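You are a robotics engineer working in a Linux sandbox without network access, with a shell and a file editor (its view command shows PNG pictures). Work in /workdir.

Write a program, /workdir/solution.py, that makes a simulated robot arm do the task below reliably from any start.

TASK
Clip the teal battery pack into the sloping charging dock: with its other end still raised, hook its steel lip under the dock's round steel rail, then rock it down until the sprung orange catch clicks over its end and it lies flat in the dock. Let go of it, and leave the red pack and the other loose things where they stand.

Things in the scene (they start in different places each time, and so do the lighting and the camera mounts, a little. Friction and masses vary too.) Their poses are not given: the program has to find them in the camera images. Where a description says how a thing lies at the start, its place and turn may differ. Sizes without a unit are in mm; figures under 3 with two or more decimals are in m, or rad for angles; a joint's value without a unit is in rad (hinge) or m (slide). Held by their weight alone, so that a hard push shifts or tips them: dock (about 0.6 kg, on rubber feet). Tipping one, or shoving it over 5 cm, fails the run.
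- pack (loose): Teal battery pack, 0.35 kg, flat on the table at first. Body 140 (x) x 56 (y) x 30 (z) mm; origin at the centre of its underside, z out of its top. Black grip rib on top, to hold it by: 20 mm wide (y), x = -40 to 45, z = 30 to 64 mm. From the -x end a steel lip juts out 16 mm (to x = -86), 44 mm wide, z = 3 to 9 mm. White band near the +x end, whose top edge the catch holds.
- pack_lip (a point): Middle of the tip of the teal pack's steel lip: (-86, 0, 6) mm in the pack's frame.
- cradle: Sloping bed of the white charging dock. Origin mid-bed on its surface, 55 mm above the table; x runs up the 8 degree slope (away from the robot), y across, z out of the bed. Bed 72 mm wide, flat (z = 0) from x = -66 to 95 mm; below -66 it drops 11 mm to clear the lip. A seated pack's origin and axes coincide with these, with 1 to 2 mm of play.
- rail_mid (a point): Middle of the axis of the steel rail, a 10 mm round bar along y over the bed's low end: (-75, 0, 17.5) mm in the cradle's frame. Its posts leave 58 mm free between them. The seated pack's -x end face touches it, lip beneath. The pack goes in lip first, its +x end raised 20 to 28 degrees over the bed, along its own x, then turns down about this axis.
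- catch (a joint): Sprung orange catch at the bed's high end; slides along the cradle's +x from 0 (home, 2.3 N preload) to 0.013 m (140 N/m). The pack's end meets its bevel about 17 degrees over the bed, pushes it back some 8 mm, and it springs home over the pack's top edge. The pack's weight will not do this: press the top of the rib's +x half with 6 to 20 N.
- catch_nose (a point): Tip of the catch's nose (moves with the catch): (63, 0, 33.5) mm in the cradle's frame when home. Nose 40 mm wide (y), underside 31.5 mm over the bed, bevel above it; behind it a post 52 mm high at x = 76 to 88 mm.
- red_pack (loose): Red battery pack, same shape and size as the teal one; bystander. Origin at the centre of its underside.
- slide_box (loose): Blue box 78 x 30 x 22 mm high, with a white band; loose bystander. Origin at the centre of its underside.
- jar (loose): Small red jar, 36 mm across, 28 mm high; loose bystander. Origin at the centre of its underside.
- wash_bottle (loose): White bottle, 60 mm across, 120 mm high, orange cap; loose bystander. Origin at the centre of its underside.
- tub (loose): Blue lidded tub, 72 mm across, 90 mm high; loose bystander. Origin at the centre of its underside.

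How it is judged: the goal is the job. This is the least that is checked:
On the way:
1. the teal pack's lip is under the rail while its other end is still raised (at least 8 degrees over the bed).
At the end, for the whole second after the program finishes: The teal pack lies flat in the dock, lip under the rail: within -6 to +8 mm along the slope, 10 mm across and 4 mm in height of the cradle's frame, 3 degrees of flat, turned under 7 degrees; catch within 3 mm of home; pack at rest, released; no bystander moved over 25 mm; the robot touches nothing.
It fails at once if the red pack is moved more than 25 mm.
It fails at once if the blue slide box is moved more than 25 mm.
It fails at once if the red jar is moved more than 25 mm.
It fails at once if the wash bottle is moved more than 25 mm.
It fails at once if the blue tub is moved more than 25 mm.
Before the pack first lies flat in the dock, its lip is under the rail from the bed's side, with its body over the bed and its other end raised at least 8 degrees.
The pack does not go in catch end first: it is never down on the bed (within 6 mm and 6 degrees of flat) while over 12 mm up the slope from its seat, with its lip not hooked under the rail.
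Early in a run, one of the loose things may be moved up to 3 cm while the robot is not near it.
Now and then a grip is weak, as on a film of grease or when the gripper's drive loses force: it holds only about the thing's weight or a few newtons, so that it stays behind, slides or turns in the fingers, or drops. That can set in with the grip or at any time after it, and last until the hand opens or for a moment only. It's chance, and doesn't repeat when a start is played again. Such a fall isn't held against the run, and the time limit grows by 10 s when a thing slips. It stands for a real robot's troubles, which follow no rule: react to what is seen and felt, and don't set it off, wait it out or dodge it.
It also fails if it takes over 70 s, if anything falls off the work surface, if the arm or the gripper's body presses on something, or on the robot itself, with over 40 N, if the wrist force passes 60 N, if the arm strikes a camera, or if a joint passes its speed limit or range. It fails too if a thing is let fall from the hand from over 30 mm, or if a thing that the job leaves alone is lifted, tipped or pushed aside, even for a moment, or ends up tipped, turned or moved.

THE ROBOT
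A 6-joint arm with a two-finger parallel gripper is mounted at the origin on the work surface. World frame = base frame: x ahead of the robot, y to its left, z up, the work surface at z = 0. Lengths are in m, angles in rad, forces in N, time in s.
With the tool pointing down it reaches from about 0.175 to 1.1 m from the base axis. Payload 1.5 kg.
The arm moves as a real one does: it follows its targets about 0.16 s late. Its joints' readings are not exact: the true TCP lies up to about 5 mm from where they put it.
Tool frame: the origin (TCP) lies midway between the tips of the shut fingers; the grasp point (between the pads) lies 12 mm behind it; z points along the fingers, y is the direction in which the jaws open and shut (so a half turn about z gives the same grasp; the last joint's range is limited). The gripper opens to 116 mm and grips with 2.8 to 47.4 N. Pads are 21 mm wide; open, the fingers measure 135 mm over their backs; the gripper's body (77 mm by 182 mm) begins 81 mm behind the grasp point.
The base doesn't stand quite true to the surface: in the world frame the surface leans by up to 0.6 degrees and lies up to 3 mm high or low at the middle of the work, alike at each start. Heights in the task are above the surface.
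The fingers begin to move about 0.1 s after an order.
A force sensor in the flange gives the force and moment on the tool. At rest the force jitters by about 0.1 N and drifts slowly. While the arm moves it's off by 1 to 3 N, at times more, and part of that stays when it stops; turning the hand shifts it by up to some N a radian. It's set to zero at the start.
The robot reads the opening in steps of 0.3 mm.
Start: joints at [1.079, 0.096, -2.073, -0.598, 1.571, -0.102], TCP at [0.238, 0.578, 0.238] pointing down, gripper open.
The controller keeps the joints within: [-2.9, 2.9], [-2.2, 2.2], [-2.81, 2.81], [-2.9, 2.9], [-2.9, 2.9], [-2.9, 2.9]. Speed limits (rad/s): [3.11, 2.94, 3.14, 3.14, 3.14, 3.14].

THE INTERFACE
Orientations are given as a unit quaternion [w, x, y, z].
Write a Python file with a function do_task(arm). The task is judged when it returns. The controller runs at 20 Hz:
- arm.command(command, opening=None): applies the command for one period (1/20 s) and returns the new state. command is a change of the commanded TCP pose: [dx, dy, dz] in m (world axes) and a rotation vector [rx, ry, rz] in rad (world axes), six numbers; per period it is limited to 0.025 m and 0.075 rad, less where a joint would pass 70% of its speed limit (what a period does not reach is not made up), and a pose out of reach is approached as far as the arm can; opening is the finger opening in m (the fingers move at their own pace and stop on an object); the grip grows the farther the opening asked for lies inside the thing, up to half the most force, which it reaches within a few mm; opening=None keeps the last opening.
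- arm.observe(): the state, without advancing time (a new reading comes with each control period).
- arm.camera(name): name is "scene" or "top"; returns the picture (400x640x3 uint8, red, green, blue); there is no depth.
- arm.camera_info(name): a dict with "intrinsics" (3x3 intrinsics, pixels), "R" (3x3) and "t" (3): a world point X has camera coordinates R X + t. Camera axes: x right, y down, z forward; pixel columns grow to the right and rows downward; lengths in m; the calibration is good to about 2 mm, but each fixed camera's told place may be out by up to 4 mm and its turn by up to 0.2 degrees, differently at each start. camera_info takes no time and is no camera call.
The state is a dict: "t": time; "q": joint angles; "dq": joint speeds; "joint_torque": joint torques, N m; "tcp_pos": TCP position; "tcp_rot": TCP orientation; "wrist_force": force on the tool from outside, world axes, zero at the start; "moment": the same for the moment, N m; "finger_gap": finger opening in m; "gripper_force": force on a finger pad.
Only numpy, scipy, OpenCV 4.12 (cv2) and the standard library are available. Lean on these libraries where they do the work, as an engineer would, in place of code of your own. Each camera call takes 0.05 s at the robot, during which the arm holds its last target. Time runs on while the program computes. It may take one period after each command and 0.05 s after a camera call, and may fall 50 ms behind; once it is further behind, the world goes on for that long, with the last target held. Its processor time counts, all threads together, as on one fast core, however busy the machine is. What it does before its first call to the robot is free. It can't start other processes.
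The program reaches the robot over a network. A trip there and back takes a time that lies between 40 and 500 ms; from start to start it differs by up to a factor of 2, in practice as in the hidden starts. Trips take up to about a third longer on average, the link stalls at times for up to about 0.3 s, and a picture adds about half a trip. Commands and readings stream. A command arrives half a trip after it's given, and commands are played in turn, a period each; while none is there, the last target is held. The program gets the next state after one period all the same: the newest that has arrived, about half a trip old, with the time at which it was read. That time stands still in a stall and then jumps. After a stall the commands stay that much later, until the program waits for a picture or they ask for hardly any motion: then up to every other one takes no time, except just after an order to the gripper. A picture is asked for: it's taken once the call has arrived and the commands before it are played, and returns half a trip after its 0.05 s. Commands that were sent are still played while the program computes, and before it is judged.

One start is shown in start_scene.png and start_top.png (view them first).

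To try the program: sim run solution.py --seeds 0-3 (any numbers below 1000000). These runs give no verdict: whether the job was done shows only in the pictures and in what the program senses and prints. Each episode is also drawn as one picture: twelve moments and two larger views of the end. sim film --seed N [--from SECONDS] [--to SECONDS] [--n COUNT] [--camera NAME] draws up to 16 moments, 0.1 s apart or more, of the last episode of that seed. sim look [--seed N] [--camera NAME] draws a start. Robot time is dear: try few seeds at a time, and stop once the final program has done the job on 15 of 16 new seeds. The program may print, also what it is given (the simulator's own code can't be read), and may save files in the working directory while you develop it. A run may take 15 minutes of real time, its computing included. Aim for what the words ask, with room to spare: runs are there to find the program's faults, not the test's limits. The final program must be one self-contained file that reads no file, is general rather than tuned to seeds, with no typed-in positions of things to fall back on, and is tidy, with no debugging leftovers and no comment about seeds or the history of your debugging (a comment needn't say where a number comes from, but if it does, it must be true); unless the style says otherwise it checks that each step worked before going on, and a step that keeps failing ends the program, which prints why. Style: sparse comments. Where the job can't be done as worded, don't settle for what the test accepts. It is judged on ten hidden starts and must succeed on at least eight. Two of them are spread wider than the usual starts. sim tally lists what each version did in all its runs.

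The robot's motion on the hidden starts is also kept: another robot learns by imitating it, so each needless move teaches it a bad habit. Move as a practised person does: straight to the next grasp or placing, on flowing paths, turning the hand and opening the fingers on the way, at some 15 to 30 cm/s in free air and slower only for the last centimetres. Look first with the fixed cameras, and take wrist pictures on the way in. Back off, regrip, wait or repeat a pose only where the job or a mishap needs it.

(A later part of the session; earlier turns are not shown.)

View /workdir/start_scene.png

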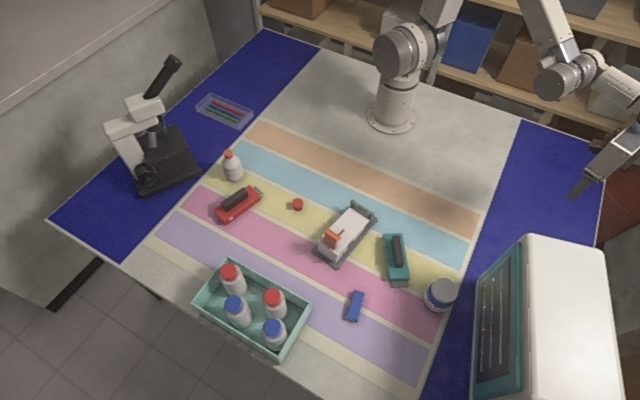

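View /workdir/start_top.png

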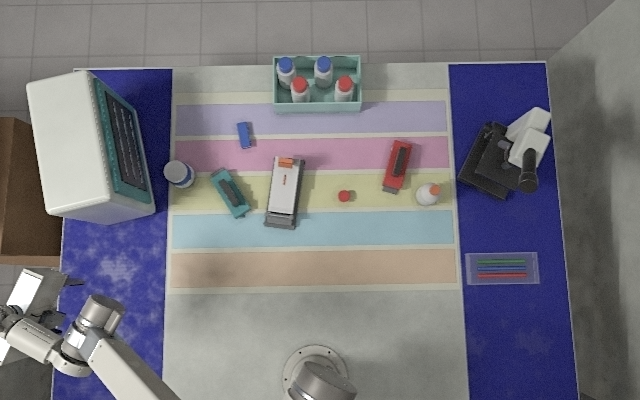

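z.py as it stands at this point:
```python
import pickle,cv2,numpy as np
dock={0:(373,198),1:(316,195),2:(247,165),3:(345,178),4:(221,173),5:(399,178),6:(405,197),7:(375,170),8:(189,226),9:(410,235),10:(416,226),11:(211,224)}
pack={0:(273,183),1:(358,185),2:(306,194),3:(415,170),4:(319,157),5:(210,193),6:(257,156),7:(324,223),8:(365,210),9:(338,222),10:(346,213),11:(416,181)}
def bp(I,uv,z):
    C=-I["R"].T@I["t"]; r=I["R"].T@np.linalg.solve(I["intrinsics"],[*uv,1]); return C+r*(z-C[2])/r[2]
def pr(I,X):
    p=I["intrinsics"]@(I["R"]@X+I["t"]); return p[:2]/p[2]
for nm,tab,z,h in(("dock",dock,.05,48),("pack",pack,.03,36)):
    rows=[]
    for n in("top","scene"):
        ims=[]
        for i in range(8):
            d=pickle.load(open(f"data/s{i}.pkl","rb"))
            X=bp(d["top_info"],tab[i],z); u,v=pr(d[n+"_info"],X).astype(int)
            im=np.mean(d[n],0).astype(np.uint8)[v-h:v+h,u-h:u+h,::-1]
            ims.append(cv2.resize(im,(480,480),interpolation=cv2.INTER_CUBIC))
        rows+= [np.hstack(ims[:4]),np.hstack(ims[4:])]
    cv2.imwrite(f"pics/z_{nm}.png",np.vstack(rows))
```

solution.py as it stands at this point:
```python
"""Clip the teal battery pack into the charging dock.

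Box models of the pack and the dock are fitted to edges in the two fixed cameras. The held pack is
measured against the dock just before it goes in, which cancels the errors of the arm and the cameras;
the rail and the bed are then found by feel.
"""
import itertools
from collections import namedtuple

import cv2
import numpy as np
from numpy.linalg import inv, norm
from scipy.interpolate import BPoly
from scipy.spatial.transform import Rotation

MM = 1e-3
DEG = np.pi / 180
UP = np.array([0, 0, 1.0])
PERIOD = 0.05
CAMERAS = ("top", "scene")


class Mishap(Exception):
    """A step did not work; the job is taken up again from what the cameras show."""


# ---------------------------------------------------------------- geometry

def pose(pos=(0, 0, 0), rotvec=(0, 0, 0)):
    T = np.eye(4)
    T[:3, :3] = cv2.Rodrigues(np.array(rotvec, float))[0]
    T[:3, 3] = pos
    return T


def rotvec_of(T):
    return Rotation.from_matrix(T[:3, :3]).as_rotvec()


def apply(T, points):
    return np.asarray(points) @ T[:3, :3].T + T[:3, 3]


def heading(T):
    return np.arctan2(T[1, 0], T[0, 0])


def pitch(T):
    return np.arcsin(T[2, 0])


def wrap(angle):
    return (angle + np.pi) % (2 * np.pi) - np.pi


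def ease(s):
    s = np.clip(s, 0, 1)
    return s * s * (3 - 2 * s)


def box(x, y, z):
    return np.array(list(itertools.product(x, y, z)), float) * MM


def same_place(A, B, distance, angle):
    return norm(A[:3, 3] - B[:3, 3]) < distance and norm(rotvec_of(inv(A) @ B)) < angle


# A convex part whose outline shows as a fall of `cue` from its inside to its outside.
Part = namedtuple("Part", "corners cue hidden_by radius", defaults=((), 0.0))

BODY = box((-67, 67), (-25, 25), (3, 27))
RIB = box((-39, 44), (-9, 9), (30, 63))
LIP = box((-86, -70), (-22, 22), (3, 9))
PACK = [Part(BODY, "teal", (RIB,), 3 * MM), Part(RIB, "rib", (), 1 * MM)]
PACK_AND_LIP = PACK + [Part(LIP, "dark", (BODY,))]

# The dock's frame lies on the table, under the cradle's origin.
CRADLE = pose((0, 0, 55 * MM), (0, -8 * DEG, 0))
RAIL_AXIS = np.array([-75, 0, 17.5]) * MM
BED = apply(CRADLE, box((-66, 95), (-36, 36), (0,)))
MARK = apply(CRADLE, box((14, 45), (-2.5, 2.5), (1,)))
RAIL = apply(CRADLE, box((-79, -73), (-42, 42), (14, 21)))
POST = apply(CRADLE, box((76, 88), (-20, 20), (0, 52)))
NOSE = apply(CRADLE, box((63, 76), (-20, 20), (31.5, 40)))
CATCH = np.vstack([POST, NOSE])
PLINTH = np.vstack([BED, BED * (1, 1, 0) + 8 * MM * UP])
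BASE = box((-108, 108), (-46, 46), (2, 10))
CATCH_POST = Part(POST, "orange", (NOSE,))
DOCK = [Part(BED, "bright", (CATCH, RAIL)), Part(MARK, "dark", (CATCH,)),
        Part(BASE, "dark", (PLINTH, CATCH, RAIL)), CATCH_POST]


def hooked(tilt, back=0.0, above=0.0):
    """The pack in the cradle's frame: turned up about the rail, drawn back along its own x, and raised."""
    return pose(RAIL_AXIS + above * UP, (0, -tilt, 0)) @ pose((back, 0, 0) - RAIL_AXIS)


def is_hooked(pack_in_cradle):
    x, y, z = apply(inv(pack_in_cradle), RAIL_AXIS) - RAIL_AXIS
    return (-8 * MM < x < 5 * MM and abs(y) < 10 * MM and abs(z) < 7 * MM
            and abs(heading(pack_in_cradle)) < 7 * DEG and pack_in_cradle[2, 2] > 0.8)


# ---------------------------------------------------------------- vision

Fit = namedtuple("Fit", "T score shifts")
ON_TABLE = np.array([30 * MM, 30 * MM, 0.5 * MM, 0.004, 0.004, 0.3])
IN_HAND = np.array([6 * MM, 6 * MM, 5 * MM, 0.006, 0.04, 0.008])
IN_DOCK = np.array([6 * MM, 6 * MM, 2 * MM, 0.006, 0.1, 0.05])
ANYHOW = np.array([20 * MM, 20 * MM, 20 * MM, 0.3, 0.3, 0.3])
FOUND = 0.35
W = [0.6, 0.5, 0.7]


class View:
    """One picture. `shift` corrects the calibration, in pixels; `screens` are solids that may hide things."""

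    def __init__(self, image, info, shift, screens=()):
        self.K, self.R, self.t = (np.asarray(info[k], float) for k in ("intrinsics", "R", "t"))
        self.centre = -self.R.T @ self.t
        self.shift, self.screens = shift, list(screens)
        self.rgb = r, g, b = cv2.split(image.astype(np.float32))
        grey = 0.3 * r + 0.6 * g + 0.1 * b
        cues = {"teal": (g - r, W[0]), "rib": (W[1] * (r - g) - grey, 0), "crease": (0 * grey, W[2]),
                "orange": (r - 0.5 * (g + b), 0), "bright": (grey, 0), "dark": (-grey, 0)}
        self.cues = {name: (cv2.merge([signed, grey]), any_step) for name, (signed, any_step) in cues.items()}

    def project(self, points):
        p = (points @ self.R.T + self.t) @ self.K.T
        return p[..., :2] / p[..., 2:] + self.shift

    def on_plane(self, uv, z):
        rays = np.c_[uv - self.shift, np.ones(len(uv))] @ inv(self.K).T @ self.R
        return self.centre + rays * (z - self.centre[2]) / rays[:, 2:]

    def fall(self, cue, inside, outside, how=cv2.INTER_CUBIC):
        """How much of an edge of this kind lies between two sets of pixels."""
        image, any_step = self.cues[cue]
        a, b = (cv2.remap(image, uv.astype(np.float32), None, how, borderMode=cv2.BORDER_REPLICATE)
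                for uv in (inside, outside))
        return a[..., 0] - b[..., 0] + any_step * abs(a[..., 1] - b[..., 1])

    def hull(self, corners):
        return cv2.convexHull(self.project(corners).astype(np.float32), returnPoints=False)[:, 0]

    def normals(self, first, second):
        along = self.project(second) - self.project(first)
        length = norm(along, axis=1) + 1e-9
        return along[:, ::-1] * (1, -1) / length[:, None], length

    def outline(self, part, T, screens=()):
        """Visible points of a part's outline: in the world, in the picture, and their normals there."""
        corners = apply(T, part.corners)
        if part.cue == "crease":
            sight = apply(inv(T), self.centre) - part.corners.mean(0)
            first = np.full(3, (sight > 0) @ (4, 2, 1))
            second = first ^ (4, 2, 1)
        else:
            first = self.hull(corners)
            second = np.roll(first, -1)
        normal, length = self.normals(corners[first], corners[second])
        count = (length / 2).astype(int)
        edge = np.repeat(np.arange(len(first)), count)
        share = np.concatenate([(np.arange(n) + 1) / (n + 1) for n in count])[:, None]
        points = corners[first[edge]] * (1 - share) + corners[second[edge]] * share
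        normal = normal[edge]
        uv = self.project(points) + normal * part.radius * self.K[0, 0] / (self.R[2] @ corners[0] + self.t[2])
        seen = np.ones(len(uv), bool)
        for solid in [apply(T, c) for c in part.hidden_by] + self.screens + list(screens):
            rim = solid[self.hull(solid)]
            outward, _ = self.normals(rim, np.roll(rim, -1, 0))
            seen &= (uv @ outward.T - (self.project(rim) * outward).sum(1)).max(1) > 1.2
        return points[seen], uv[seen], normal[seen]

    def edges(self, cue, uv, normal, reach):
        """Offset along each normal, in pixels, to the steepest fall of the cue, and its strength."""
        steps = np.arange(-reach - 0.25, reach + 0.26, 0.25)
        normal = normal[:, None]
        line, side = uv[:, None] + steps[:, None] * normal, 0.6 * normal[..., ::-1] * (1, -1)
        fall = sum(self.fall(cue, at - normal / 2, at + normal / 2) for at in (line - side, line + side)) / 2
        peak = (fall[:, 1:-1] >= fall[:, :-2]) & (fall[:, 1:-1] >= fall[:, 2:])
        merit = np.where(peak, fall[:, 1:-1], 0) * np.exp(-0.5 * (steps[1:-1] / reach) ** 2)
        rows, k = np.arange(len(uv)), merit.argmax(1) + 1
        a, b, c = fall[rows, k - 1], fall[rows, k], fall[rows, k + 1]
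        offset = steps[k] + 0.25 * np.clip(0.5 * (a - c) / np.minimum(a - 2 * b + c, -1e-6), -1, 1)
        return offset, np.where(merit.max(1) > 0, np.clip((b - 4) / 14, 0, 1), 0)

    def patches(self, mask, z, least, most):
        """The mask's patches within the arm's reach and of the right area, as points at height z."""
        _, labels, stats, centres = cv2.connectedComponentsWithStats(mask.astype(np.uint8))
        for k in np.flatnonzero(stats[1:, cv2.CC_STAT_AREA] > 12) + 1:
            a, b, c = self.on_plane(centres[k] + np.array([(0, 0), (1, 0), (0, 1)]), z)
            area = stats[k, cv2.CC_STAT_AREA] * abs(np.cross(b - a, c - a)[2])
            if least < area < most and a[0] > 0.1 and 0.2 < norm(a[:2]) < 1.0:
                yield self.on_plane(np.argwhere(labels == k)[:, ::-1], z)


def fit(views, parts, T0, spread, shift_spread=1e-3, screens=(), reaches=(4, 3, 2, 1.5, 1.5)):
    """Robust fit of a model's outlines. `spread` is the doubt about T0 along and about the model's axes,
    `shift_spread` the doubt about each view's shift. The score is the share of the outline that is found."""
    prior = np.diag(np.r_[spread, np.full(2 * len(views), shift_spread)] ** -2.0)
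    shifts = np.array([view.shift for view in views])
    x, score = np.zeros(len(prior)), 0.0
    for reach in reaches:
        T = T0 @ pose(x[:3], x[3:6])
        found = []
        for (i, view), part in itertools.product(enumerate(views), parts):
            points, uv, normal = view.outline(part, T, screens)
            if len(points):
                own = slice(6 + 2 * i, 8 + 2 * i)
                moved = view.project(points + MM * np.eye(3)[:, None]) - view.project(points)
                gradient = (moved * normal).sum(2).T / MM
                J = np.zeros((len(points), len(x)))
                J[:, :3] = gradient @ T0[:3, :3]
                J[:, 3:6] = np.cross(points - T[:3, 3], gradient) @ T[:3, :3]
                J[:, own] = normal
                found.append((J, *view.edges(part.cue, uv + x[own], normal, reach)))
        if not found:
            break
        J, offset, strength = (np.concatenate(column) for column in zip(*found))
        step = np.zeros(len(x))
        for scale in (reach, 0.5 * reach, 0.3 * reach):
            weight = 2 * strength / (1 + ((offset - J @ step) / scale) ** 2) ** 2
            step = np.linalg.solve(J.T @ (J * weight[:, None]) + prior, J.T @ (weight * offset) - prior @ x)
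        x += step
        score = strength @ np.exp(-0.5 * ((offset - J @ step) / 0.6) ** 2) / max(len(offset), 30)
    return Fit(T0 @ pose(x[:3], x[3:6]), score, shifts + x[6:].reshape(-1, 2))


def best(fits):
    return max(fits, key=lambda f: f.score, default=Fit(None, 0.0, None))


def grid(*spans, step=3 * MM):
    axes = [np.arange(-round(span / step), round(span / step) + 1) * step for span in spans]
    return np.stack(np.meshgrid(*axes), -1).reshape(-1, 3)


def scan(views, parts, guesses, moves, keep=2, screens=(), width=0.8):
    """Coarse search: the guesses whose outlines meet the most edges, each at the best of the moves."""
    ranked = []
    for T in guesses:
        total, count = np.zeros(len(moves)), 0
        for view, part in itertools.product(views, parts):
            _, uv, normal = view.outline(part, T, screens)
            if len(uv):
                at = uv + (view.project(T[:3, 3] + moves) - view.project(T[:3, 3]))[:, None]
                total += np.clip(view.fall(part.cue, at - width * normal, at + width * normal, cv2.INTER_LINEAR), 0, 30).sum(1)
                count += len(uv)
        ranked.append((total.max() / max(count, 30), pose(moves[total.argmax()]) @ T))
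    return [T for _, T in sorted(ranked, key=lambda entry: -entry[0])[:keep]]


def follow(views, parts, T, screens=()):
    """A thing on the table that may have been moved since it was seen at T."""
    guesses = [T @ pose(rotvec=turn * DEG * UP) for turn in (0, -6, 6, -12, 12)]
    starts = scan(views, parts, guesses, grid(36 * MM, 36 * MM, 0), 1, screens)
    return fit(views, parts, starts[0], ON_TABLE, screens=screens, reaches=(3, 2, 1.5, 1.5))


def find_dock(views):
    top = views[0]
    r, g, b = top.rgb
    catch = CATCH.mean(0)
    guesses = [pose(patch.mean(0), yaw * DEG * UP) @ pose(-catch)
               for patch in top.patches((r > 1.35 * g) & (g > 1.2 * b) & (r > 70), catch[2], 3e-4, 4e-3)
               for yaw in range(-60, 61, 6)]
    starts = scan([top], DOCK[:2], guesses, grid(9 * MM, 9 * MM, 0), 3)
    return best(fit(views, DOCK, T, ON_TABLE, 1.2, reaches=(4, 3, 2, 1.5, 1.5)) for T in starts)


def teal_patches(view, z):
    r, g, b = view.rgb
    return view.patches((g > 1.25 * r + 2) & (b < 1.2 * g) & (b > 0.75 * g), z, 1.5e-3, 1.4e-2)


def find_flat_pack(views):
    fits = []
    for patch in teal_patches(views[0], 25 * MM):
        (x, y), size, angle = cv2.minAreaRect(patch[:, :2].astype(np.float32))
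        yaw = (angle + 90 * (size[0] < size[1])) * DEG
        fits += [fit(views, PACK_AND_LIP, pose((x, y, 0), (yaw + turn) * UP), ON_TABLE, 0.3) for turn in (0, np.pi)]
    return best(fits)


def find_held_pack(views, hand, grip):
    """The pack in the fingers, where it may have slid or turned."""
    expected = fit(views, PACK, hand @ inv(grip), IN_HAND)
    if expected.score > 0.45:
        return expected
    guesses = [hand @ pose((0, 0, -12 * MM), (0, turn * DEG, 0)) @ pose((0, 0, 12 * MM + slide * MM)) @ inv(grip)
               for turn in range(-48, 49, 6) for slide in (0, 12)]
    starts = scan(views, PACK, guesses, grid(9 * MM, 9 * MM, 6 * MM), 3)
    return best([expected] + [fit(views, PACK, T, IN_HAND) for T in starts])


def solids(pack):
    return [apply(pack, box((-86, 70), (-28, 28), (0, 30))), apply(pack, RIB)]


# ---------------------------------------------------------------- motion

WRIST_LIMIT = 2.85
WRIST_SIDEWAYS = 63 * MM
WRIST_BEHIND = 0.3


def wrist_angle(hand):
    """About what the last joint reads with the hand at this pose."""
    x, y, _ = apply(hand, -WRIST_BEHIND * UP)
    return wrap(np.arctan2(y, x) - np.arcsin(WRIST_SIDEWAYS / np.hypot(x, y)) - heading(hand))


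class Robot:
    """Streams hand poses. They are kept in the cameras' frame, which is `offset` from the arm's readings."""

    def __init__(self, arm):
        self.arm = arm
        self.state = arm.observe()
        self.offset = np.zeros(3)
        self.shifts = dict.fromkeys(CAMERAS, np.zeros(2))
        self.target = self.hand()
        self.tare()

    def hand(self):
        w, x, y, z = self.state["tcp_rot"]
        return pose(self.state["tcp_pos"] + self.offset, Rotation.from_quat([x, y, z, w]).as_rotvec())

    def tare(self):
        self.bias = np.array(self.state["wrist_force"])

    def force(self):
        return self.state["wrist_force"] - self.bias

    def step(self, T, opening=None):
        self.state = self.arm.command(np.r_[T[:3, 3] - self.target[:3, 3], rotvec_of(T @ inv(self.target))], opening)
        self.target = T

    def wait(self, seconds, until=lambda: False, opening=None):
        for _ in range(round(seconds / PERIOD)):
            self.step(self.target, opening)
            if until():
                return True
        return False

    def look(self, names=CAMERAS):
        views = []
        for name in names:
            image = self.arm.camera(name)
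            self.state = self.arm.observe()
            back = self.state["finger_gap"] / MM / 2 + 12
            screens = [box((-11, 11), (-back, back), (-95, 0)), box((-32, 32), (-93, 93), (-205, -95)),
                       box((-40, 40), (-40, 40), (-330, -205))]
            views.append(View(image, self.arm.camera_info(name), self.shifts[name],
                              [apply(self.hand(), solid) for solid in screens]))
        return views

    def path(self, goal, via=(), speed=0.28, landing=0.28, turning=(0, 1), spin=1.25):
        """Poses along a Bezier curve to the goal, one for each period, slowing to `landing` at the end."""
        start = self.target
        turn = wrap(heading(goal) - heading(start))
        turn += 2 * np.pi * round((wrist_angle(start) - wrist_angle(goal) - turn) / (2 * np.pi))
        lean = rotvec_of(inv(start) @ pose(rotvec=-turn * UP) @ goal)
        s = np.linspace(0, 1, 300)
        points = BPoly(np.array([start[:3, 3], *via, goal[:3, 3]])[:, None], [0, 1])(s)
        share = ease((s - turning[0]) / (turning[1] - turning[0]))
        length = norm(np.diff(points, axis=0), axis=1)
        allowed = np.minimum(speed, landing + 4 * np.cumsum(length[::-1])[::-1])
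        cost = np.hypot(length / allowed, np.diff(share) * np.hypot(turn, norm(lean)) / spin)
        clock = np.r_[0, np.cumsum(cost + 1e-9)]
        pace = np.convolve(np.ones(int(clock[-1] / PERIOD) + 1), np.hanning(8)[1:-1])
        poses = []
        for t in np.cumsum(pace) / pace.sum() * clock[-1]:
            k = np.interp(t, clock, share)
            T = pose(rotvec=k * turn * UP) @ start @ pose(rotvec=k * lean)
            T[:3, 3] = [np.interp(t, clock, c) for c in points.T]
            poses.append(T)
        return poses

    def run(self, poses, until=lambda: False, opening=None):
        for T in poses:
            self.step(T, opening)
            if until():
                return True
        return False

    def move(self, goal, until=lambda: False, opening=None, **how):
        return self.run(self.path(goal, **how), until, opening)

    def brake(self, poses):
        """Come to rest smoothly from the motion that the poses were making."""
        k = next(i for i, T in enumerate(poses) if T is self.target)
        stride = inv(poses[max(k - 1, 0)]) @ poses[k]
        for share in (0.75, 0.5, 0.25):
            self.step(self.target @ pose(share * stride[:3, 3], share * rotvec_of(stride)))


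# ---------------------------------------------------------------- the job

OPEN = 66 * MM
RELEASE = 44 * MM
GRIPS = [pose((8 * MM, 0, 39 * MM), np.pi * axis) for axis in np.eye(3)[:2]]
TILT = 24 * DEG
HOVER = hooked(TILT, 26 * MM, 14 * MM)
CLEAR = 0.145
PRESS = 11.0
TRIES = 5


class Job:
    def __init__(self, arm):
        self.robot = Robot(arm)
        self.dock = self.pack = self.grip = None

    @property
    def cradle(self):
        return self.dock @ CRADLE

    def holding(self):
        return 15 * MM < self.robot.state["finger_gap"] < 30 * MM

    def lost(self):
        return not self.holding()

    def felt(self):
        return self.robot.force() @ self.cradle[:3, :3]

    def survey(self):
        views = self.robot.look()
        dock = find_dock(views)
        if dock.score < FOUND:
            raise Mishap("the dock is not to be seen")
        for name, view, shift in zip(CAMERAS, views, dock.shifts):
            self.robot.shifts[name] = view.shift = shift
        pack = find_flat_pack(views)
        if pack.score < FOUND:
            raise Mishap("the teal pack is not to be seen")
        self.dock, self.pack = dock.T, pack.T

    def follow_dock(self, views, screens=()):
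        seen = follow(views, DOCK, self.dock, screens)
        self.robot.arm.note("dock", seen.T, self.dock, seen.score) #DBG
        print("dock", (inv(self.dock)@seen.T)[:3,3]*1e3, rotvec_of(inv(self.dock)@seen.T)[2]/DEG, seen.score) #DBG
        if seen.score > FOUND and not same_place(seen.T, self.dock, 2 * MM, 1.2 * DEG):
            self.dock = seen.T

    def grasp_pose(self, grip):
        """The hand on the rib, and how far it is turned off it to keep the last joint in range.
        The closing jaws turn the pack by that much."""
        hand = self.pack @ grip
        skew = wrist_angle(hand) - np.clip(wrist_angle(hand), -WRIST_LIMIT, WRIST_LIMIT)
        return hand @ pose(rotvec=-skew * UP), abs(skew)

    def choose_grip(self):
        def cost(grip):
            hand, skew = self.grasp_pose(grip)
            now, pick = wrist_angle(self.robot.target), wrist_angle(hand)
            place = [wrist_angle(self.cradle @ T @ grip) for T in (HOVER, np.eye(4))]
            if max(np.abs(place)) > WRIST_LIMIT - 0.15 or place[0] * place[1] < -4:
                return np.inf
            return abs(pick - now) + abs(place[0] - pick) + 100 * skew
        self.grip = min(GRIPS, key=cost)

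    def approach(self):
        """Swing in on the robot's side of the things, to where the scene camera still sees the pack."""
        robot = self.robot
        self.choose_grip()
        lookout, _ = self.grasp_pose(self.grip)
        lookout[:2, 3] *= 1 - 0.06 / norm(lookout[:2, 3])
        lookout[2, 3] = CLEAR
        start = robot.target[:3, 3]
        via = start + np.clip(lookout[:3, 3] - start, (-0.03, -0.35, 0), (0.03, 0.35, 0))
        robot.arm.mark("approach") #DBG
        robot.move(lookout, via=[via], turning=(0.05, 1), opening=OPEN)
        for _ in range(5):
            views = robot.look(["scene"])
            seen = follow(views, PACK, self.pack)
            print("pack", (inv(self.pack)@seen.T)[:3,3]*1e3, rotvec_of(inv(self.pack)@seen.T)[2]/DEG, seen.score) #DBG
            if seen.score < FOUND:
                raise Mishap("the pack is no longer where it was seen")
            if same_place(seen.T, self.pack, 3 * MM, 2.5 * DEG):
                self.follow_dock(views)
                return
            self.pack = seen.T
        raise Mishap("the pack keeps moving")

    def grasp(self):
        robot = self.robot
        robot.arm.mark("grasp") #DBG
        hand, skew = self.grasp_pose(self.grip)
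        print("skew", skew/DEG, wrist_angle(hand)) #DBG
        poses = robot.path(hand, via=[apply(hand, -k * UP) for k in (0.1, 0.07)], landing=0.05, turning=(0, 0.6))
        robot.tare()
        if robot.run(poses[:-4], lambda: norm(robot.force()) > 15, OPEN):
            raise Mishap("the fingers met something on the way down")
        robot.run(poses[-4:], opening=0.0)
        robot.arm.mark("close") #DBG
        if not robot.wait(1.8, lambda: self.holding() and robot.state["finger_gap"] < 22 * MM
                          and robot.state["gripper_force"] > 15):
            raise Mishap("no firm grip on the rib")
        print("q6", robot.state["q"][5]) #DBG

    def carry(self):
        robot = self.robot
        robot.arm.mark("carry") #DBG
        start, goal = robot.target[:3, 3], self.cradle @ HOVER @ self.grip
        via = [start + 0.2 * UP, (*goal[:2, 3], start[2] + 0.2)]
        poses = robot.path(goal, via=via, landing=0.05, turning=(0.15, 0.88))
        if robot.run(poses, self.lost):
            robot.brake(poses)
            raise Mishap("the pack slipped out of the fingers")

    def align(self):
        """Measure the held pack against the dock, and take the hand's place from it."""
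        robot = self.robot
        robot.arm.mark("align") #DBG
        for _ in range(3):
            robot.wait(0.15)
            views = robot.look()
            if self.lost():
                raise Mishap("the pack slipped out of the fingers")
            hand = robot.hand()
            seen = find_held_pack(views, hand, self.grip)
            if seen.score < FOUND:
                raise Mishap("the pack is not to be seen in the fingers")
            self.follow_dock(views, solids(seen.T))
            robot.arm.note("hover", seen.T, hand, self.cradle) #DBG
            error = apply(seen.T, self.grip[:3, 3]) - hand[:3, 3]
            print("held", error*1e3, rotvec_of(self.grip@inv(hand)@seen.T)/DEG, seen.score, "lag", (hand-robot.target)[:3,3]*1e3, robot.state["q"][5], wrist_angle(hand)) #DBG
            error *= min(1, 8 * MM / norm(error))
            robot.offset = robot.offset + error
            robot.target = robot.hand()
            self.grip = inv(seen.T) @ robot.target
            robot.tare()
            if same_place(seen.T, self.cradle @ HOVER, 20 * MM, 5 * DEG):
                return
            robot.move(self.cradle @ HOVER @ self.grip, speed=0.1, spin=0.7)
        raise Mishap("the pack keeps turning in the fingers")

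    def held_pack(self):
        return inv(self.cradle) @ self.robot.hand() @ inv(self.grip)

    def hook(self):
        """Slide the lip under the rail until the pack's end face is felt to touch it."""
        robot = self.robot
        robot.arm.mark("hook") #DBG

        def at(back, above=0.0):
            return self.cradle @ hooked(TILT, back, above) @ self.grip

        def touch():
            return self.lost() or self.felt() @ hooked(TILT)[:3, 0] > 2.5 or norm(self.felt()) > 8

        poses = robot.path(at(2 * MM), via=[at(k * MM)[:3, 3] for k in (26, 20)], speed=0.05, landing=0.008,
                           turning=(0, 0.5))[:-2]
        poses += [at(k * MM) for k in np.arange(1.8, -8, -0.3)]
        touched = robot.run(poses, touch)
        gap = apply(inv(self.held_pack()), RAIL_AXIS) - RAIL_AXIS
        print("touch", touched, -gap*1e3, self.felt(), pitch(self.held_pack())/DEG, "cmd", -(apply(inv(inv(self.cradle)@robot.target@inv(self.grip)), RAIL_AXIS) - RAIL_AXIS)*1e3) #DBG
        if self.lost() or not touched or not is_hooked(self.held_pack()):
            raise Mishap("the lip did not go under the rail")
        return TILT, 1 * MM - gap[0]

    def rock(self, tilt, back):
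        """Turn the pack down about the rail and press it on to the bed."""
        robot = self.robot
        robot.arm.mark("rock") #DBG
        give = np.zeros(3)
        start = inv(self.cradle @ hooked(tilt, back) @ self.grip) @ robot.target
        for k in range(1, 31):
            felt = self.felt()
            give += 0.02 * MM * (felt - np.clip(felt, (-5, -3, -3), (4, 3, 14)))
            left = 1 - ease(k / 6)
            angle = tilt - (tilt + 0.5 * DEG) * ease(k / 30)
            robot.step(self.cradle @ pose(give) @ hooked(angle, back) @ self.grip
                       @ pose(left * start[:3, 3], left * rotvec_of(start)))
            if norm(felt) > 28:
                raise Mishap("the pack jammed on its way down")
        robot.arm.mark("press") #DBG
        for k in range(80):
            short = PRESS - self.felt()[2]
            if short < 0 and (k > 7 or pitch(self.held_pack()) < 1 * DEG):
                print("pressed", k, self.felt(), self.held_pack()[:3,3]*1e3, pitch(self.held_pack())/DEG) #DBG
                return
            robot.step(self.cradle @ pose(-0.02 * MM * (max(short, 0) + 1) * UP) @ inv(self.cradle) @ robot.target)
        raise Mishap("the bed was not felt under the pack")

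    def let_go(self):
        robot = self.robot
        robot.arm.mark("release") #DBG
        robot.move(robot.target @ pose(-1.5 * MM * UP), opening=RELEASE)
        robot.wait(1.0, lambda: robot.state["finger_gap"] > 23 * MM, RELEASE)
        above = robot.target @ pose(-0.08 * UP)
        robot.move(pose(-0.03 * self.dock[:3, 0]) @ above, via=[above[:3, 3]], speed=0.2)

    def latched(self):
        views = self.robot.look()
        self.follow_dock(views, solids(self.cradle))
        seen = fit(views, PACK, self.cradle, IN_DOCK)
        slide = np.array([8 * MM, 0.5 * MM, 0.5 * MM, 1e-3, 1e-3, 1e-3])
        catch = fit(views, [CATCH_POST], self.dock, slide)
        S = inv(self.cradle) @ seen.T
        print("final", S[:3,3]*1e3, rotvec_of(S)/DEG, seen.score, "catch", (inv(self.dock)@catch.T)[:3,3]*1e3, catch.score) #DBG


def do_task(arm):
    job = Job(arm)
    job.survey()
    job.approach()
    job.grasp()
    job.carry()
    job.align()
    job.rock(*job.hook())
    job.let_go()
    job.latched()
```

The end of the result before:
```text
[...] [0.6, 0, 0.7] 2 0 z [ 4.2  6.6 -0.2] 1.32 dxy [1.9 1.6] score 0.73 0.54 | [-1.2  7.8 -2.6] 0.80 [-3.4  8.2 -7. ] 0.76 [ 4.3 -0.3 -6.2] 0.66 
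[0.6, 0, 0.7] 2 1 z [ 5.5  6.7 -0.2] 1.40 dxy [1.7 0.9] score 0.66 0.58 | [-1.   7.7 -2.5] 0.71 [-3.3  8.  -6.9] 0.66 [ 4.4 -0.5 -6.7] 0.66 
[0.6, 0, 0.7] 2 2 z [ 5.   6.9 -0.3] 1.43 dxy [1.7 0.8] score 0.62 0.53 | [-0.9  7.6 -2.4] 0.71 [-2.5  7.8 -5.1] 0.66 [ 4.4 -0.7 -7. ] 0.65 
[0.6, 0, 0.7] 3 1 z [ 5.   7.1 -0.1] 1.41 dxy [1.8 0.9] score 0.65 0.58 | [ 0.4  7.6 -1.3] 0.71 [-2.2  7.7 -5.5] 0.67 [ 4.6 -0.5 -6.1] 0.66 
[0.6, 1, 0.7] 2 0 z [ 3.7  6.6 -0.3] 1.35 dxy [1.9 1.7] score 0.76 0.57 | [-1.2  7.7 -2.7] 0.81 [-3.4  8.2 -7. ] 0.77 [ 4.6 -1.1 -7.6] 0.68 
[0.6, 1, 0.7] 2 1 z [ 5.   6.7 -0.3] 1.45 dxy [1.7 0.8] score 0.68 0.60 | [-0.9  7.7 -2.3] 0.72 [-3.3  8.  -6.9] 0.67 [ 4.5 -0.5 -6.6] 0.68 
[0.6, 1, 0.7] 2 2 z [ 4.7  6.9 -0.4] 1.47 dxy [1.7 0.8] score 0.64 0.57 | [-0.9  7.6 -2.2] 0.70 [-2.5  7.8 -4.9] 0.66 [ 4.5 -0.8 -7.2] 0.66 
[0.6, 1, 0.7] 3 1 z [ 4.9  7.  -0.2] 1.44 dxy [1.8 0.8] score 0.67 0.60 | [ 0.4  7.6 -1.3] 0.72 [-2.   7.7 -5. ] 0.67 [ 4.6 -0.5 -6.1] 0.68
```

```bash
cd /workdir; python3 - <<'E'
s=open("solution.py").read()
s=s.replace("W = [0.6, 0.5, 0.7]\n","").replace("W[0]","0.6").replace("W[1]","0.3").replace("W[2]","0.7")
s=s.replace("BODY = box((-67, 67), (-25, 25), (3, 27))","BODY = box((-68, 68), (-26, 26), (2, 28))")
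s=s.replace('''PACK = [Part(BODY, "teal", (RIB,), 3 * MM), Part(RIB, "rib", (), 1 * MM)]''','''PACK = [Part(BODY, "teal", (RIB,), 2 * MM), Part(RIB, "rib", (), 1 * MM),
        Part(box((-69.3, 69.3), (-27.3, 27.3), (0.7, 29.3)), "crease", (RIB,))]''')
s=s.replace("import BPoly","import BSpline")
s=s.replace("IN_HAND = np.array([6 * MM, 6 * MM, 5 * MM, 0.006, 0.04, 0.008])","""GRIPPED = np.array([6 * MM, 6 * MM, 6 * MM, 0.004, 0.006, 0.005])
SLIPPED = np.array([6 * MM, 6 * MM, 6 * MM, 0.006, 0.1, 0.008])""")
s=s.replace("IN_DOCK = np.array([6 * MM, 6 * MM, 2 * MM, 0.006, 0.1, 0.05])","IN_DOCK = np.array([6 * MM, 6 * MM, 1 * MM, 0.006, 0.01, 0.05])\nALONG_X = np.array([8 * MM, 0.5 * MM, 0.5 * MM, 0.001, 0.001, 0.001])")
s=s.replace("reaches=(4, 3, 2, 1.5, 1.5)):\n    \"\"\"Robust","reaches=(2.5, 1.5, 1.25, 1)):\n    \"\"\"Robust")
s=s.replace("ON_TABLE, screens=screens, reaches=(3, 2, 1.5, 1.5))","ON_TABLE, screens=screens)")
s=s.replace("keep=2, screens=(), width=0.8):","keep=1, screens=()):").replace("""                total += np.clip(view.fall(part.cue, at - width * normal, at + width * normal, cv2.INTER_LINEAR), 0, 30).sum(1)
""","""                fall = view.fall(part.cue, at - 0.8 * normal, at + 0.8 * normal, cv2.INTER_LINEAR)
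                total += np.clip(fall, 0, 30).sum(1)
""")
a=s.index("def teal_patches")
s=s[:a]+'''def teal_patches(view):
    """Middle and direction of each teal patch of about a pack's size."""
    r, g, b = view.rgb
    for patch in view.patches((g > 1.25 * r + 2) & (b < 1.2 * g) & (b > 0.75 * g), 25 * MM, 1.5e-3, 1.5e-2):
        (x, y), size, angle = cv2.minAreaRect(patch[:, :2].astype(np.float32))
        yield pose((x, y, 0), (angle + 90 * (size[0] < size[1])) * DEG * UP)


def either_way(views, T, spread, shift_spread=1e-3):
    """The pack near T, with its lip at whichever end fits better."""
    return best(fit(views, PACK_AND_LIP, start, spread, shift_spread) for start in (T, T @ pose(rotvec=np.pi * UP)))


def find_flat_pack(views):
    starts = scan(views, PACK[:2], teal_patches(views[0]), grid(12 * MM, 12 * MM, 0), 2)
    return best(either_way(views, T, ON_TABLE, 0.3) for T in starts)


def find_fallen_pack(views, near, cradle):
    """The pack in any attitude, on the table within 25 cm of a point or on the dock."""
    def resting(T, roll, tilt):
        T = T @ pose(rotvec=(0, tilt * DEG, 0)) @ pose(rotvec=(roll * DEG, 0, 0)) @ pose(-15 * MM * UP)
        return pose(-apply(T, np.vstack([BODY, RIB]))[:, 2].min() * UP + 2 * MM * UP) @ T

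    patches = [T @ pose(rotvec=turn * DEG * UP) for view in views for T in teal_patches(view)
               if norm(T[:2, 3] - near[:2]) < 0.25 for turn in (-10, 0, 10)]
    moves = grid(28 * MM, 28 * MM, 0, step=4 * MM)
    flat = best(either_way(views, T, ON_TABLE) for T in scan(views, PACK[:2], patches, moves, 2))
    if flat.score > CLEARLY_FOUND:
        return flat
    guesses = [resting(T, roll, tilt) for T in patches
               for roll, tilt in ((90, 0), (-90, 0), (30, 0), (-30, 0), (0, 18), (0, -18))]
    starts = scan(views, PACK[:2], guesses, moves, 3)
    if norm(cradle[:2, 3] - near[:2]) < 0.25:
        guesses = [cradle @ pose(rotvec=turn * DEG * UP) @ hooked(tilt * DEG, 12 * MM, 4 * MM)
                   for tilt in range(0, 25, 6) for turn in range(-16, 17, 8)]
        starts += scan(views, PACK[:2], guesses, grid(24 * MM, 16 * MM, 12 * MM, step=4 * MM), 3)
    askew = best(either_way(views, fit(views, PACK, T, ANYHOW).T, ANYHOW) for T in starts)
    return askew if askew.score > flat.score + 0.06 else flat


def find_held_pack(views, hand, grip):
    """The pack in the fingers, where it may have slid or turned."""
    start, = scan(views, PACK, [hand @ inv(grip)], grid(12 * MM, 12 * MM, 12 * MM, step=2 * MM))
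    gripped = fit(views, PACK, start, GRIPPED, reaches=(1.5, 1.25, 1))
    slipped = fit(views, PACK, gripped.T, SLIPPED)
    if slipped.score < CLEARLY_FOUND:
        guesses = [hand @ pose(-12 * MM * UP, (0, turn * DEG, 0)) @ pose(22 * MM * UP) @ inv(grip)
                   for turn in range(-42, 43, 6)]
        starts = scan(views, PACK[:2], guesses, grid(20 * MM, 12 * MM, 16 * MM, step=4 * MM), 3)
        slipped = best([slipped] + [fit(views, PACK, T, SLIPPED) for T in starts])
    print("  held scores %.2f %.2f" % (gripped.score, slipped.score), rotvec_of(inv(gripped.T) @ slipped.T) / DEG) #DBG
    return slipped if slipped.score > gripped.score + 0.05 else gripped


def solids(pack):
    return [apply(pack, box((-86, 70), (-28, 28), (0, 30))), apply(pack, RIB)]


# ---------------------------------------------------------------- motion

SHOULDER, UPPER_ARM, FOREARM, SIDEWAYS, HAND_LENGTH = 0.287, 0.473, 0.494, 0.064, 0.241
WRIST_LIMIT = 2.86


def wrist_angle(hand):
    """What the last joint reads with the hand at this pose."""
    x, y, _ = apply(hand, -HAND_LENGTH * UP)
    base = np.arctan2(y, x) - np.arcsin(SIDEWAYS / np.hypot(x, y))
    return np.arctan2(*(np.array([np.sin(base), -np.cos(base), 0]) @ hand[:3, :2]))


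def robot_solids(hand, q, gap):
    """Rough shapes of the fingers, the gripper and the links that can come into view."""
    base = pose(SHOULDER * UP, q[0] * UP)
    elbow = np.array([UPPER_ARM * np.sin(q[1]), SIDEWAYS, UPPER_ARM * np.cos(q[1])])
    wrist = elbow + FOREARM * np.array([np.sin(q[1] - q[2]), 0, np.cos(q[1] - q[2])])
    joints = [apply(base, elbow), apply(base, wrist), apply(hand, -0.27 * UP)]
    cube, back = box(*[(-45, 45)] * 3), gap / MM / 2 + 12
    return [apply(hand, box((-11, 11), (-back, back), (-95, 0))),
            apply(hand, box((-32, 32), (-93, 93), (-205, -95))),
            apply(hand, box((-35, 35), (-35, 35), (-320, -205))),
            *(np.vstack([a + cube, b + cube]) for a, b in zip(joints, joints[1:]))]


class Robot:
    """Streams hand poses. They are kept in the cameras' frame, which is `offset` from the arm's readings."""

    def __init__(self, arm):
        self.arm = arm
        self.state = arm.observe()
        self.offset = np.zeros(3)
        self.shifts = dict.fromkeys(CAMERAS, np.zeros(2))
        self.target = self.before = self.hand()
        self.tare()

    def hand(self):
        w, x, y, z = self.state["tcp_rot"]
        return pose(self.state["tcp_pos"] + self.offset, Rotation.from_quat([x, y, z, w]).as_rotvec())

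    def correct(self, error):
        """The hand has been found to be this far from where it was thought to be."""
        self.offset = self.offset + error
        self.target = self.before = pose(error) @ self.target

    def tare(self):
        self.zero = self.state

    def force(self):
        return self.state["wrist_force"] - self.zero["wrist_force"]

    def moment(self):
        return self.state["moment"] - self.zero["moment"]

    def step(self, T, opening=None):
        self.state = self.arm.command(np.r_[T[:3, 3] - self.target[:3, 3], rotvec_of(T @ inv(self.target))], opening)
        self.before, self.target = self.target, T

    def run(self, poses, until=lambda: False, opening=None):
        for T in poses:
            self.step(T, opening)
            if until():
                return True
        return False

    def wait(self, seconds, until=lambda: False, opening=None):
        return self.run([self.target] * round(seconds / PERIOD), until, opening)

    def move(self, goal, until=lambda: False, opening=None, **how):
        return self.run(self.path(goal, **how), until, opening)

    def brake(self):
        stride = inv(self.before) @ self.target
        for share in (0.75, 0.5, 0.25):
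            self.step(self.target @ pose(share * stride[:3, 3], share * rotvec_of(stride)))

    def path(self, goal, via=(), speed=0.28, landing=0.28, straight=(0, 0), spin=1.25):
        """Poses for each period along a line with rounded corners, slowing to the speed `landing` at the goal.
        The hand turns on the way, except over the `straight` first and last stretches."""
        start = self.target
        turn = wrap(heading(goal) - heading(start))
        turn += 2 * np.pi * round((wrist_angle(start) - wrist_angle(goal) - turn) / (2 * np.pi))
        lean = rotvec_of(inv(start) @ pose(rotvec=-turn * UP) @ goal)
        corners = np.array([start[:3, 3], *via, goal[:3, 3]])
        degree = 2 if len(via) else 1
        knots = np.pad(np.linspace(0, 1, len(corners) - degree + 1), degree, "edge")
        points = BSpline(knots, corners, degree)(np.linspace(0, 1, 400))
        length = norm(np.diff(points, axis=0), axis=1) + 1e-7
        arc = np.r_[0, np.cumsum(length)]
        first, last = np.minimum(straight, 0.4 * arc[-1])
        share = ease((arc - first) / (arc[-1] - first - last))
        allowed = np.minimum(speed, landing + 4 * (arc[-1] - arc[1:]))
        clock = np.r_[0, np.cumsum(np.hypot(length / allowed, np.diff(share) * np.hypot(turn, norm(lean)) / spin))]
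        pace = np.convolve(np.ones(int(clock[-1] / PERIOD) + 1), np.hanning(8)[1:-1])
        poses = []
        for t in np.cumsum(pace) / pace.sum() * clock[-1]:
            k = np.interp(t, clock, share)
            T = pose(rotvec=k * turn * UP) @ start @ pose(rotvec=k * lean)
            T[:3, 3] = [np.interp(t, clock, c) for c in points.T]
            poses.append(T)
        return poses

    def look(self, names=CAMERAS):
        views = []
        for name in names:
            image = self.arm.camera(name)
            self.state = self.arm.observe()
            screens = robot_solids(self.hand(), self.state["q"], self.state["finger_gap"])
            views.append(View(image, self.arm.camera_info(name), self.shifts[name], screens))
        return views


# ---------------------------------------------------------------- the job

OPEN = 66 * MM
RELEASE = 44 * MM
GRIPS = [pose((8 * MM, 0, 38 * MM), np.pi * axis) for axis in np.eye(3)[:2]]
TILT = 24 * DEG
HOVER = hooked(TILT, 32 * MM, 12 * MM)
CLEAR = 0.14  # over the tallest bystander
PRESS = 10.0
TRIES = 5


class Job:
    def __init__(self, arm):
        self.robot = Robot(arm)
        self.dock = self.pack = self.grip = None

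    @property
    def cradle(self):
        return self.dock @ CRADLE

    def lost(self):
        return not 16 * MM < self.robot.state["finger_gap"] < 26 * MM

    def felt(self):
        return self.robot.force() @ self.cradle[:3, :3]

    def held_pack(self):
        return inv(self.cradle) @ self.robot.hand() @ inv(self.grip)

    def hand_for(self, pack_in_cradle):
        return self.cradle @ pack_in_cradle @ self.grip

    # -------- looking

    def survey(self):
        views = self.robot.look()
        dock = find_dock(views)
        if dock.score < FOUND:
            raise Mishap("the dock is not to be seen")
        for name, view, shift in zip(CAMERAS, views, dock.shifts):
            self.robot.shifts[name] = view.shift = shift
        pack = find_flat_pack(views)
        if pack.score < FOUND:
            raise Mishap("the teal pack is not to be seen")
        self.dock, self.pack = dock.T, pack.T

    def follow_dock(self, views, screens=()):
        seen = follow(views, DOCK, self.dock, screens)
        self.robot.arm.note("dock", seen.T, self.dock, seen.score) #DBG
        print("dock", (inv(self.dock)@seen.T)[:3,3]*1e3, "%.1f %.2f" % (rotvec_of(inv(self.dock)@seen.T)[2]/DEG, seen.score)) #DBG
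        if seen.score > FOUND and not same_place(seen.T, self.dock, 1.5 * MM, 1.2 * DEG):
            self.dock = seen.T

    def latched(self, views):
        self.follow_dock(views, solids(self.cradle))
        pack = fit(views, PACK, self.cradle, IN_DOCK, screens=[apply(self.dock, CATCH)])
        catch = fit(views, [CATCH_POST], self.dock @ pose((3 * MM, 0, 0)), ALONG_X, reaches=(3, 2, 1.5))
        seat, pushed = inv(self.cradle) @ pack.T, (inv(self.dock) @ catch.T)[0, 3]
        print("final", seat[:3,3]*1e3, rotvec_of(seat)/DEG, "%.2f catch %.1f %.2f" % (pack.score, pushed*1e3, catch.score)) #DBG
        return pack.score > FOUND and is_hooked(seat) and abs(pitch(seat)) < 3 * DEG and pushed < 3.5 * MM

    def relocate(self, views, near):
        """Find the pack after a mishap, drawing the arm out of the way if need be."""
        robot = self.robot
        seen = find_fallen_pack(views, near, self.cradle)
        print("relocate", seen.score) #DBG
        if seen.score < CLEARLY_FOUND:
            aside = pose(robot.target[:3, 3], heading(robot.target) * UP) @ pose(rotvec=(np.pi, 0, 0))
            aside[:3, 3] = *(near[:2] * max(1 - 0.22 / norm(near[:2]), 0.3 / norm(near[:2]))), 0.22
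            robot.move(aside)
            robot.wait(0.15)
            seen = find_fallen_pack(robot.look(), near, self.cradle)
        if seen.score < FOUND:
            raise Mishap("the teal pack is not to be seen")
        self.pack = seen.T
        robot.arm.note("fallen", seen.T, seen.score) #DBG
        print("found", seen.T[:3,3]*1e3, rotvec_of(seen.T)/DEG, seen.score, (inv(self.cradle)@seen.T)[:3,3]*1e3, rotvec_of(inv(self.cradle)@seen.T)/DEG) #DBG

    # -------- fetching

    def grasp_pose(self, grip):
        """The hand on the rib, and how far it is turned off it to keep the last joint in range.
        The closing jaws turn the pack by that much."""
        hand = self.pack @ grip
        skew = wrist_angle(hand) - np.clip(wrist_angle(hand), -WRIST_LIMIT, WRIST_LIMIT)
        return hand @ pose(rotvec=-skew * UP), abs(skew)

    def choose_grip(self):
        def cost(grip):
            hand, skew = self.grasp_pose(grip)
            now, pick = wrist_angle(self.robot.target), wrist_angle(hand)
            place = [wrist_angle(self.cradle @ T @ grip) for T in (HOVER, np.eye(4))]
            if max(np.abs(place)) > WRIST_LIMIT - 0.06 or abs(place[0] - place[1]) > np.pi:
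                return np.inf
            return abs(pick - now) + abs(place[0] - pick) + 100 * skew
        self.grip = min(GRIPS, key=cost)

    def approach(self):
        """Swing in on the robot's side of the things, to where the scene camera still sees the pack,
        and check that neither it nor the dock has been moved meanwhile."""
        robot = self.robot
        self.choose_grip()
        lookout, _ = self.grasp_pose(self.grip)
        lookout[:2, 3] *= 1 - 0.06 / norm(lookout[:2, 3])
        lookout[2, 3] = CLEAR + 5 * MM
        start = robot.target[:3, 3]
        via = start + np.clip(lookout[:3, 3] - start, (-0.03, -0.35, 0), (0.03, 0.35, 0))
        robot.arm.mark("approach") #DBG
        robot.move(lookout, via=[via], opening=OPEN)
        for _ in range(6):
            views = robot.look(["scene"])
            seen = follow(views, PACK, self.pack)
            print("pack", (inv(self.pack)@seen.T)[:3,3]*1e3, "%.1f %.2f" % (rotvec_of(inv(self.pack)@seen.T)[2]/DEG, seen.score)) #DBG
            if seen.score < FOUND:
                raise Mishap("the pack is no longer where it was seen")
            if same_place(seen.T, self.pack, 4 * MM, 2.5 * DEG):
                self.follow_dock(views)
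                return
            self.pack = seen.T
        raise Mishap("the pack keeps moving")

    def grasp(self):
        robot = self.robot
        robot.arm.mark("grasp") #DBG
        hand, skew = self.grasp_pose(self.grip)
        print("skew %.1f q6 %.2f" % (skew/DEG, wrist_angle(hand))) #DBG
        height = max(0.07, (CLEAR - hand[2, 3]) / -hand[2, 2])
        via = [apply(hand, -k * height * UP) for k in (1, 0.2)]
        poses = robot.path(hand, via=via, landing=0.05, straight=(0, 0.05))
        robot.tare()
        if robot.run(poses[:-4], lambda: norm(robot.force()) > 15, OPEN):
            raise Mishap("the fingers met something on the way down")
        robot.run(poses[-4:], opening=0.0)
        robot.arm.mark("close") #DBG
        if not robot.wait(1.5, lambda: 16 * MM < robot.state["finger_gap"] < 21.5 * MM
                          and robot.state["gripper_force"] > 15):
            raise Mishap("no firm grip on the rib")

    def carry(self):
        robot = self.robot
        robot.arm.mark("carry") #DBG
        start, goal = robot.target[:3, 3], self.hand_for(HOVER)
        if same_place(self.pack, self.cradle @ hooked(TILT), 0.04, 30 * DEG):
            via = [start + 0.02 * self.pack[:3, 0] + 4 * MM * UP, goal[:3, 3] + 0.02 * UP]
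            poses = robot.path(goal, via=via, speed=0.06, straight=(0.01, 0))
        else:
            up, over = np.r_[start[:2], max(CLEAR + 0.035, start[2] + 0.06)], np.r_[goal[:2, 3], CLEAR + 0.065]
            bend = (over - up) * min(0.4, 0.14 / norm(over - up))
            poses = robot.path(goal, via=[up, up + bend, over - bend, over], landing=0.06, straight=(0.08, 0.025))
        if robot.run(poses, self.lost):
            robot.brake()
            raise Mishap("the pack slipped out of the fingers")

    # -------- clipping in

    def align(self):
        """Measure the held pack against the dock, and take the hand's place from it."""
        robot = self.robot
        robot.arm.mark("align") #DBG
        for _ in range(3):
            robot.wait(0.15)
            views = robot.look()
            if self.lost():
                raise Mishap("the pack slipped out of the fingers")
            hand = robot.hand()
            seen = find_held_pack(views, hand, self.grip)
            if seen.score < FOUND:
                raise Mishap("the pack is not to be seen in the fingers")
            self.follow_dock(views, solids(seen.T))
            robot.arm.note("hover", seen.T, hand, self.cradle) #DBG
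            error = apply(seen.T, self.grip[:3, 3]) - hand[:3, 3]
            print("held", error*1e3, rotvec_of(self.grip@inv(hand)@seen.T)/DEG, "%.2f lag" % seen.score, (hand-robot.target)[:3,3]*1e3, "q6 %.2f %.2f" % (robot.state["q"][5], wrist_angle(hand))) #DBG
            robot.correct(error * min(1, 10 * MM / norm(error)))
            self.grip = inv(seen.T) @ robot.hand()
            robot.tare()
            if same_place(seen.T, self.cradle @ HOVER, 20 * MM, 5 * DEG):
                return
            robot.move(self.hand_for(HOVER), speed=0.1, spin=0.7)
        raise Mishap("the pack keeps turning in the fingers")

    def hook(self):
        """Slide the lip under the rail until the pack's end face is felt to touch it."""
        robot = self.robot
        robot.arm.mark("hook") #DBG
        slanted = self.cradle[:3, :3] @ hooked(TILT)[:3, :3]

        def at(back):
            return self.hand_for(hooked(TILT, back * MM))

        def touch():
            return self.lost() or norm(robot.force()) > 4 or norm(robot.moment()) > 0.45

        via = [at(k)[:3, 3] for k in (30, 16)]
        for _ in range(4):
            poses = robot.path(at(3), via=via, speed=0.04, landing=0.008, straight=(0, 0.02))[:-2]
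            if not robot.run(poses + [at(k) for k in np.arange(2.7, -8, -0.3)], touch):
                raise Mishap("the rail was not felt")
            if self.lost():
                raise Mishap("the pack slipped out of the fingers")
            gap = RAIL_AXIS - apply(inv(self.held_pack()), RAIL_AXIS)
            push = robot.force() @ slanted
            print("touch", gap*1e3, push, robot.moment()@slanted, "%.1f" % (pitch(self.held_pack())/DEG)) #DBG
            if gap[0] < 5 * MM:
                robot.correct(-gap[0] * slanted[:, 0])
                return
            # Stopped short: by the bed if pushed up, by the rail against the lip's tip if not.
            low = push[2] > 0.4 * push[0]
            robot.correct((-gap[2] - 4 * MM if low else -gap[2] + 4.5 * MM) * slanted[:, 2])
            robot.move(at(gap[0] / MM + 4), speed=0.05)
            robot.wait(0.6, lambda: not touch())
            via = []
        raise Mishap("the lip does not go under the rail")

    def rock(self, tilt):
        """Turn the pack down about the rail, and press it on to the bed."""
        robot = self.robot
        robot.arm.mark("rock") #DBG
        # Joint friction makes the arm lag towards the rail when it reverses: it is led away from it.
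        lead, play = np.array([4.5, 0, 2]) * MM, np.array([1.5, 0, 0.5]) * MM
        start = inv(self.hand_for(hooked(tilt))) @ robot.target
        steps = 14 + round(24 * tilt / TILT)
        give = np.zeros(3)
        for k in range(1, steps + 1):
            felt = self.felt()
            if norm(felt) > 30:
                raise Mishap("the pack jammed on its way down")
            drift = apply(self.held_pack(), RAIL_AXIS) - RAIL_AXIS - play
            give += 0.02 * MM * (felt - np.clip(felt, (-5, -3, -3), (3, 3, PRESS))) - 0.05 * drift * (k > 8)
            eased = ease(k / 6)
            pack = pose(give + eased * lead) @ hooked(tilt * (1 - ease(k / steps)))
            robot.step(self.hand_for(pack) @ pose((1 - eased) * start[:3, 3], (1 - eased) * rotvec_of(start)))
            if k % 3 == 0: robot.arm.note("rock", k, pitch(self.held_pack())/DEG, (drift+play)*1e3, give*1e3, felt) #DBG
        robot.arm.mark("press") #DBG
        for k in range(100):
            short = PRESS - self.felt()[2]
            if short < 0 and (k > 8 or pitch(self.held_pack()) < 0.7 * DEG):
                print("pressed", k, self.felt(), self.held_pack()[:3,3]*1e3, "%.1f" % (pitch(self.held_pack())/DEG)) #DBG
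                return
            robot.step(pose(-0.025 * MM * max(short, 0) * self.cradle[:3, 2]) @ robot.target)
        raise Mishap("the bed was not felt under the pack")

    def set_down(self):
        """Lower a held pack until something bears it."""
        robot = self.robot
        robot.wait(0.3)
        if norm(robot.force()) < 3:
            lower = [pose(-k * 0.6 * MM * UP) @ robot.target for k in range(100)]
            robot.run(lower, lambda: self.lost() or norm(robot.force()) > 3 or norm(robot.moment()) > 0.45)

    def let_go(self):
        robot = self.robot
        robot.arm.mark("release") #DBG
        robot.move(robot.target @ pose(-1.5 * MM * UP), opening=RELEASE)
        robot.wait(1.0, lambda: robot.state["finger_gap"] > 23 * MM, RELEASE)
        above = robot.target @ pose(-np.clip(CLEAR + 0.04 - robot.target[2, 3], 0.05, 0.15) * UP)
        clear = above.copy()
        clear[:2, 3] *= 1 - 0.04 / norm(above[:2, 3])
        robot.move(clear, via=[above[:3, 3]], speed=0.2)
        robot.wait(0.1)

    def attempt(self, first):
        if self.pack[2, 2] < 0.7:
            raise Mishap("the pack has fallen over")
        if first:
            self.approach()
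        else:
            self.choose_grip()
        self.grasp()
        in_cradle = inv(self.cradle) @ self.pack
        if is_hooked(in_cradle):
            self.rock(max(pitch(in_cradle), 0))
            return
        self.carry()
        try:
            self.align()
            self.hook()
        except Mishap:
            if not self.lost():
                self.set_down()
            raise
        self.rock(TILT)


def do_task(arm):
    job = Job(arm)
    try:
        job.survey()
        for attempt in range(TRIES):
            try:
                job.attempt(first=attempt == 0)
            except Mishap as mishap:
                print(f"Attempt {attempt + 1}: {mishap}.")
            near = job.robot.hand()[:3, 3]
            job.let_go()
            views = job.robot.look()
            if job.latched(views):
                print("The pack is latched in the dock.")
                return
            job.relocate(views, near)
        print(f"Stopped: the pack is still not latched after {TRIES} attempts.")
    except Mishap as mishap:
        print(f"Stopped: {mishap}.")
'''
s=s.replace("FOUND = 0.35\n","FOUND, CLEARLY_FOUND = 0.42, 0.56\n")
open("solution.py","w").write(s)
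E
cat > tf.py <<'E'
import pickle,time
from solution import *
for i in range(12):
    d=pickle.load(open(f"data/s{i}.pkl","rb")); V=[View(d[n][1],d[n+"_info"],np.zeros(2)) for n in CAMERAS]
    t=time.process_time(); f=find_dock(V); t1=time.process_time()
    for v,s in zip(V,f.shifts): v.shift=s
    P=find_flat_pack(V); t2=time.process_time()
    o=fit(V,PACK_AND_LIP,P.T@pose(rotvec=np.pi*UP),ON_TABLE,.3)
    fs=[round(either_way(V,T,ON_TABLE).score,2) for T in scan(V,PACK[:2],teal_patches(V[0]),grid(.012,.012,0),9)[1:]]
    h=follow(V[1:],PACK,pose((.02,-.02,0))@P.T@pose(rotvec=(0,0,.1))); t3=time.process_time()
    g=find_fallen_pack(V,P.T[:3,3],f.T@CRADLE);t4=time.process_time()
    print(i,round(f.score,2),round(heading(P.T)/DEG),"%.2f flipped %.2f"%(P.score,o.score),np.array(fs),((h.T-P.T)[:2,3]*1e3).round(1),round(h.score,2),round(heading(g.T)/DEG),round(g.score,2),np.round([t1-t,t2-t1,t4-t3],3))
E
python3 tf.py
```

```text
0 0.75 174 0.59 flipped 0.50 [0.16 0.13] [-0.9 -1.1] 0.54 174 0.57 [0.107 0.063 0.071]
1 0.82 -159 0.71 flipped 0.67 [0.42 0.28 0.21 0.18] [-0.3 -0.1] 0.71 -159 0.71 [0.092 0.062 0.071]
2 0.72 19 0.68 flipped 0.60 [0.35 0.16 0.15 0.18] [0.7 0.1] 0.63 19 0.68 [0.089 0.062 0.073]
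3 0.75 73 0.71 flipped 0.64 [0.4  0.19 0.15] [ 0.6 -0.5] 0.69 73 0.7 [0.09  0.062 0.071]
4 0.7 52 0.59 flipped 0.52 [0.33 0.15 0.12] [1.5 0.2] 0.56 53 0.53 [0.091 0.061 0.241]
5 0.66 -73 0.67 flipped 0.61 [0.36 0.34 0.21 0.19] [-1.8  0.1] 0.69 -73 0.58 [0.075 0.063 0.074]
6 0.72 129 0.63 flipped 0.55 [0.42 0.17] [ 0.2 -0.2] 0.59 129 0.62 [0.076 0.058 0.07 ]
7 0.72 -171 0.61 flipped 0.55 [0.37 0.15 0.12 0.1 ] [0.5 0. ] 0.46 -171 0.61 [0.089 0.061 0.072]
8 0.71 132 0.66 flipped 0.59 [0.41 0.15 0.14 0.11] [0.5 0.9] 0.7 132 0.65 [0.093 0.062 0.072]
9 0.7 170 0.71 flipped 0.62 [0.35 0.19 0.18] [-1.5 -0.6] 0.7 170 0.69 [0.09 0.06 0.07]
10 0.67 -90 0.66 flipped 0.58 [0.4  0.17 0.11] [-0.6 -0. ] 0.66 -89 0.66 [0.075 0.058 0.068]
11 0.69 42 0.68 flipped 0.61 [0.37 0.25 0.19] [1.3 0.5] 0.58 42 0.66 [0.093 0.06  0.071]
```

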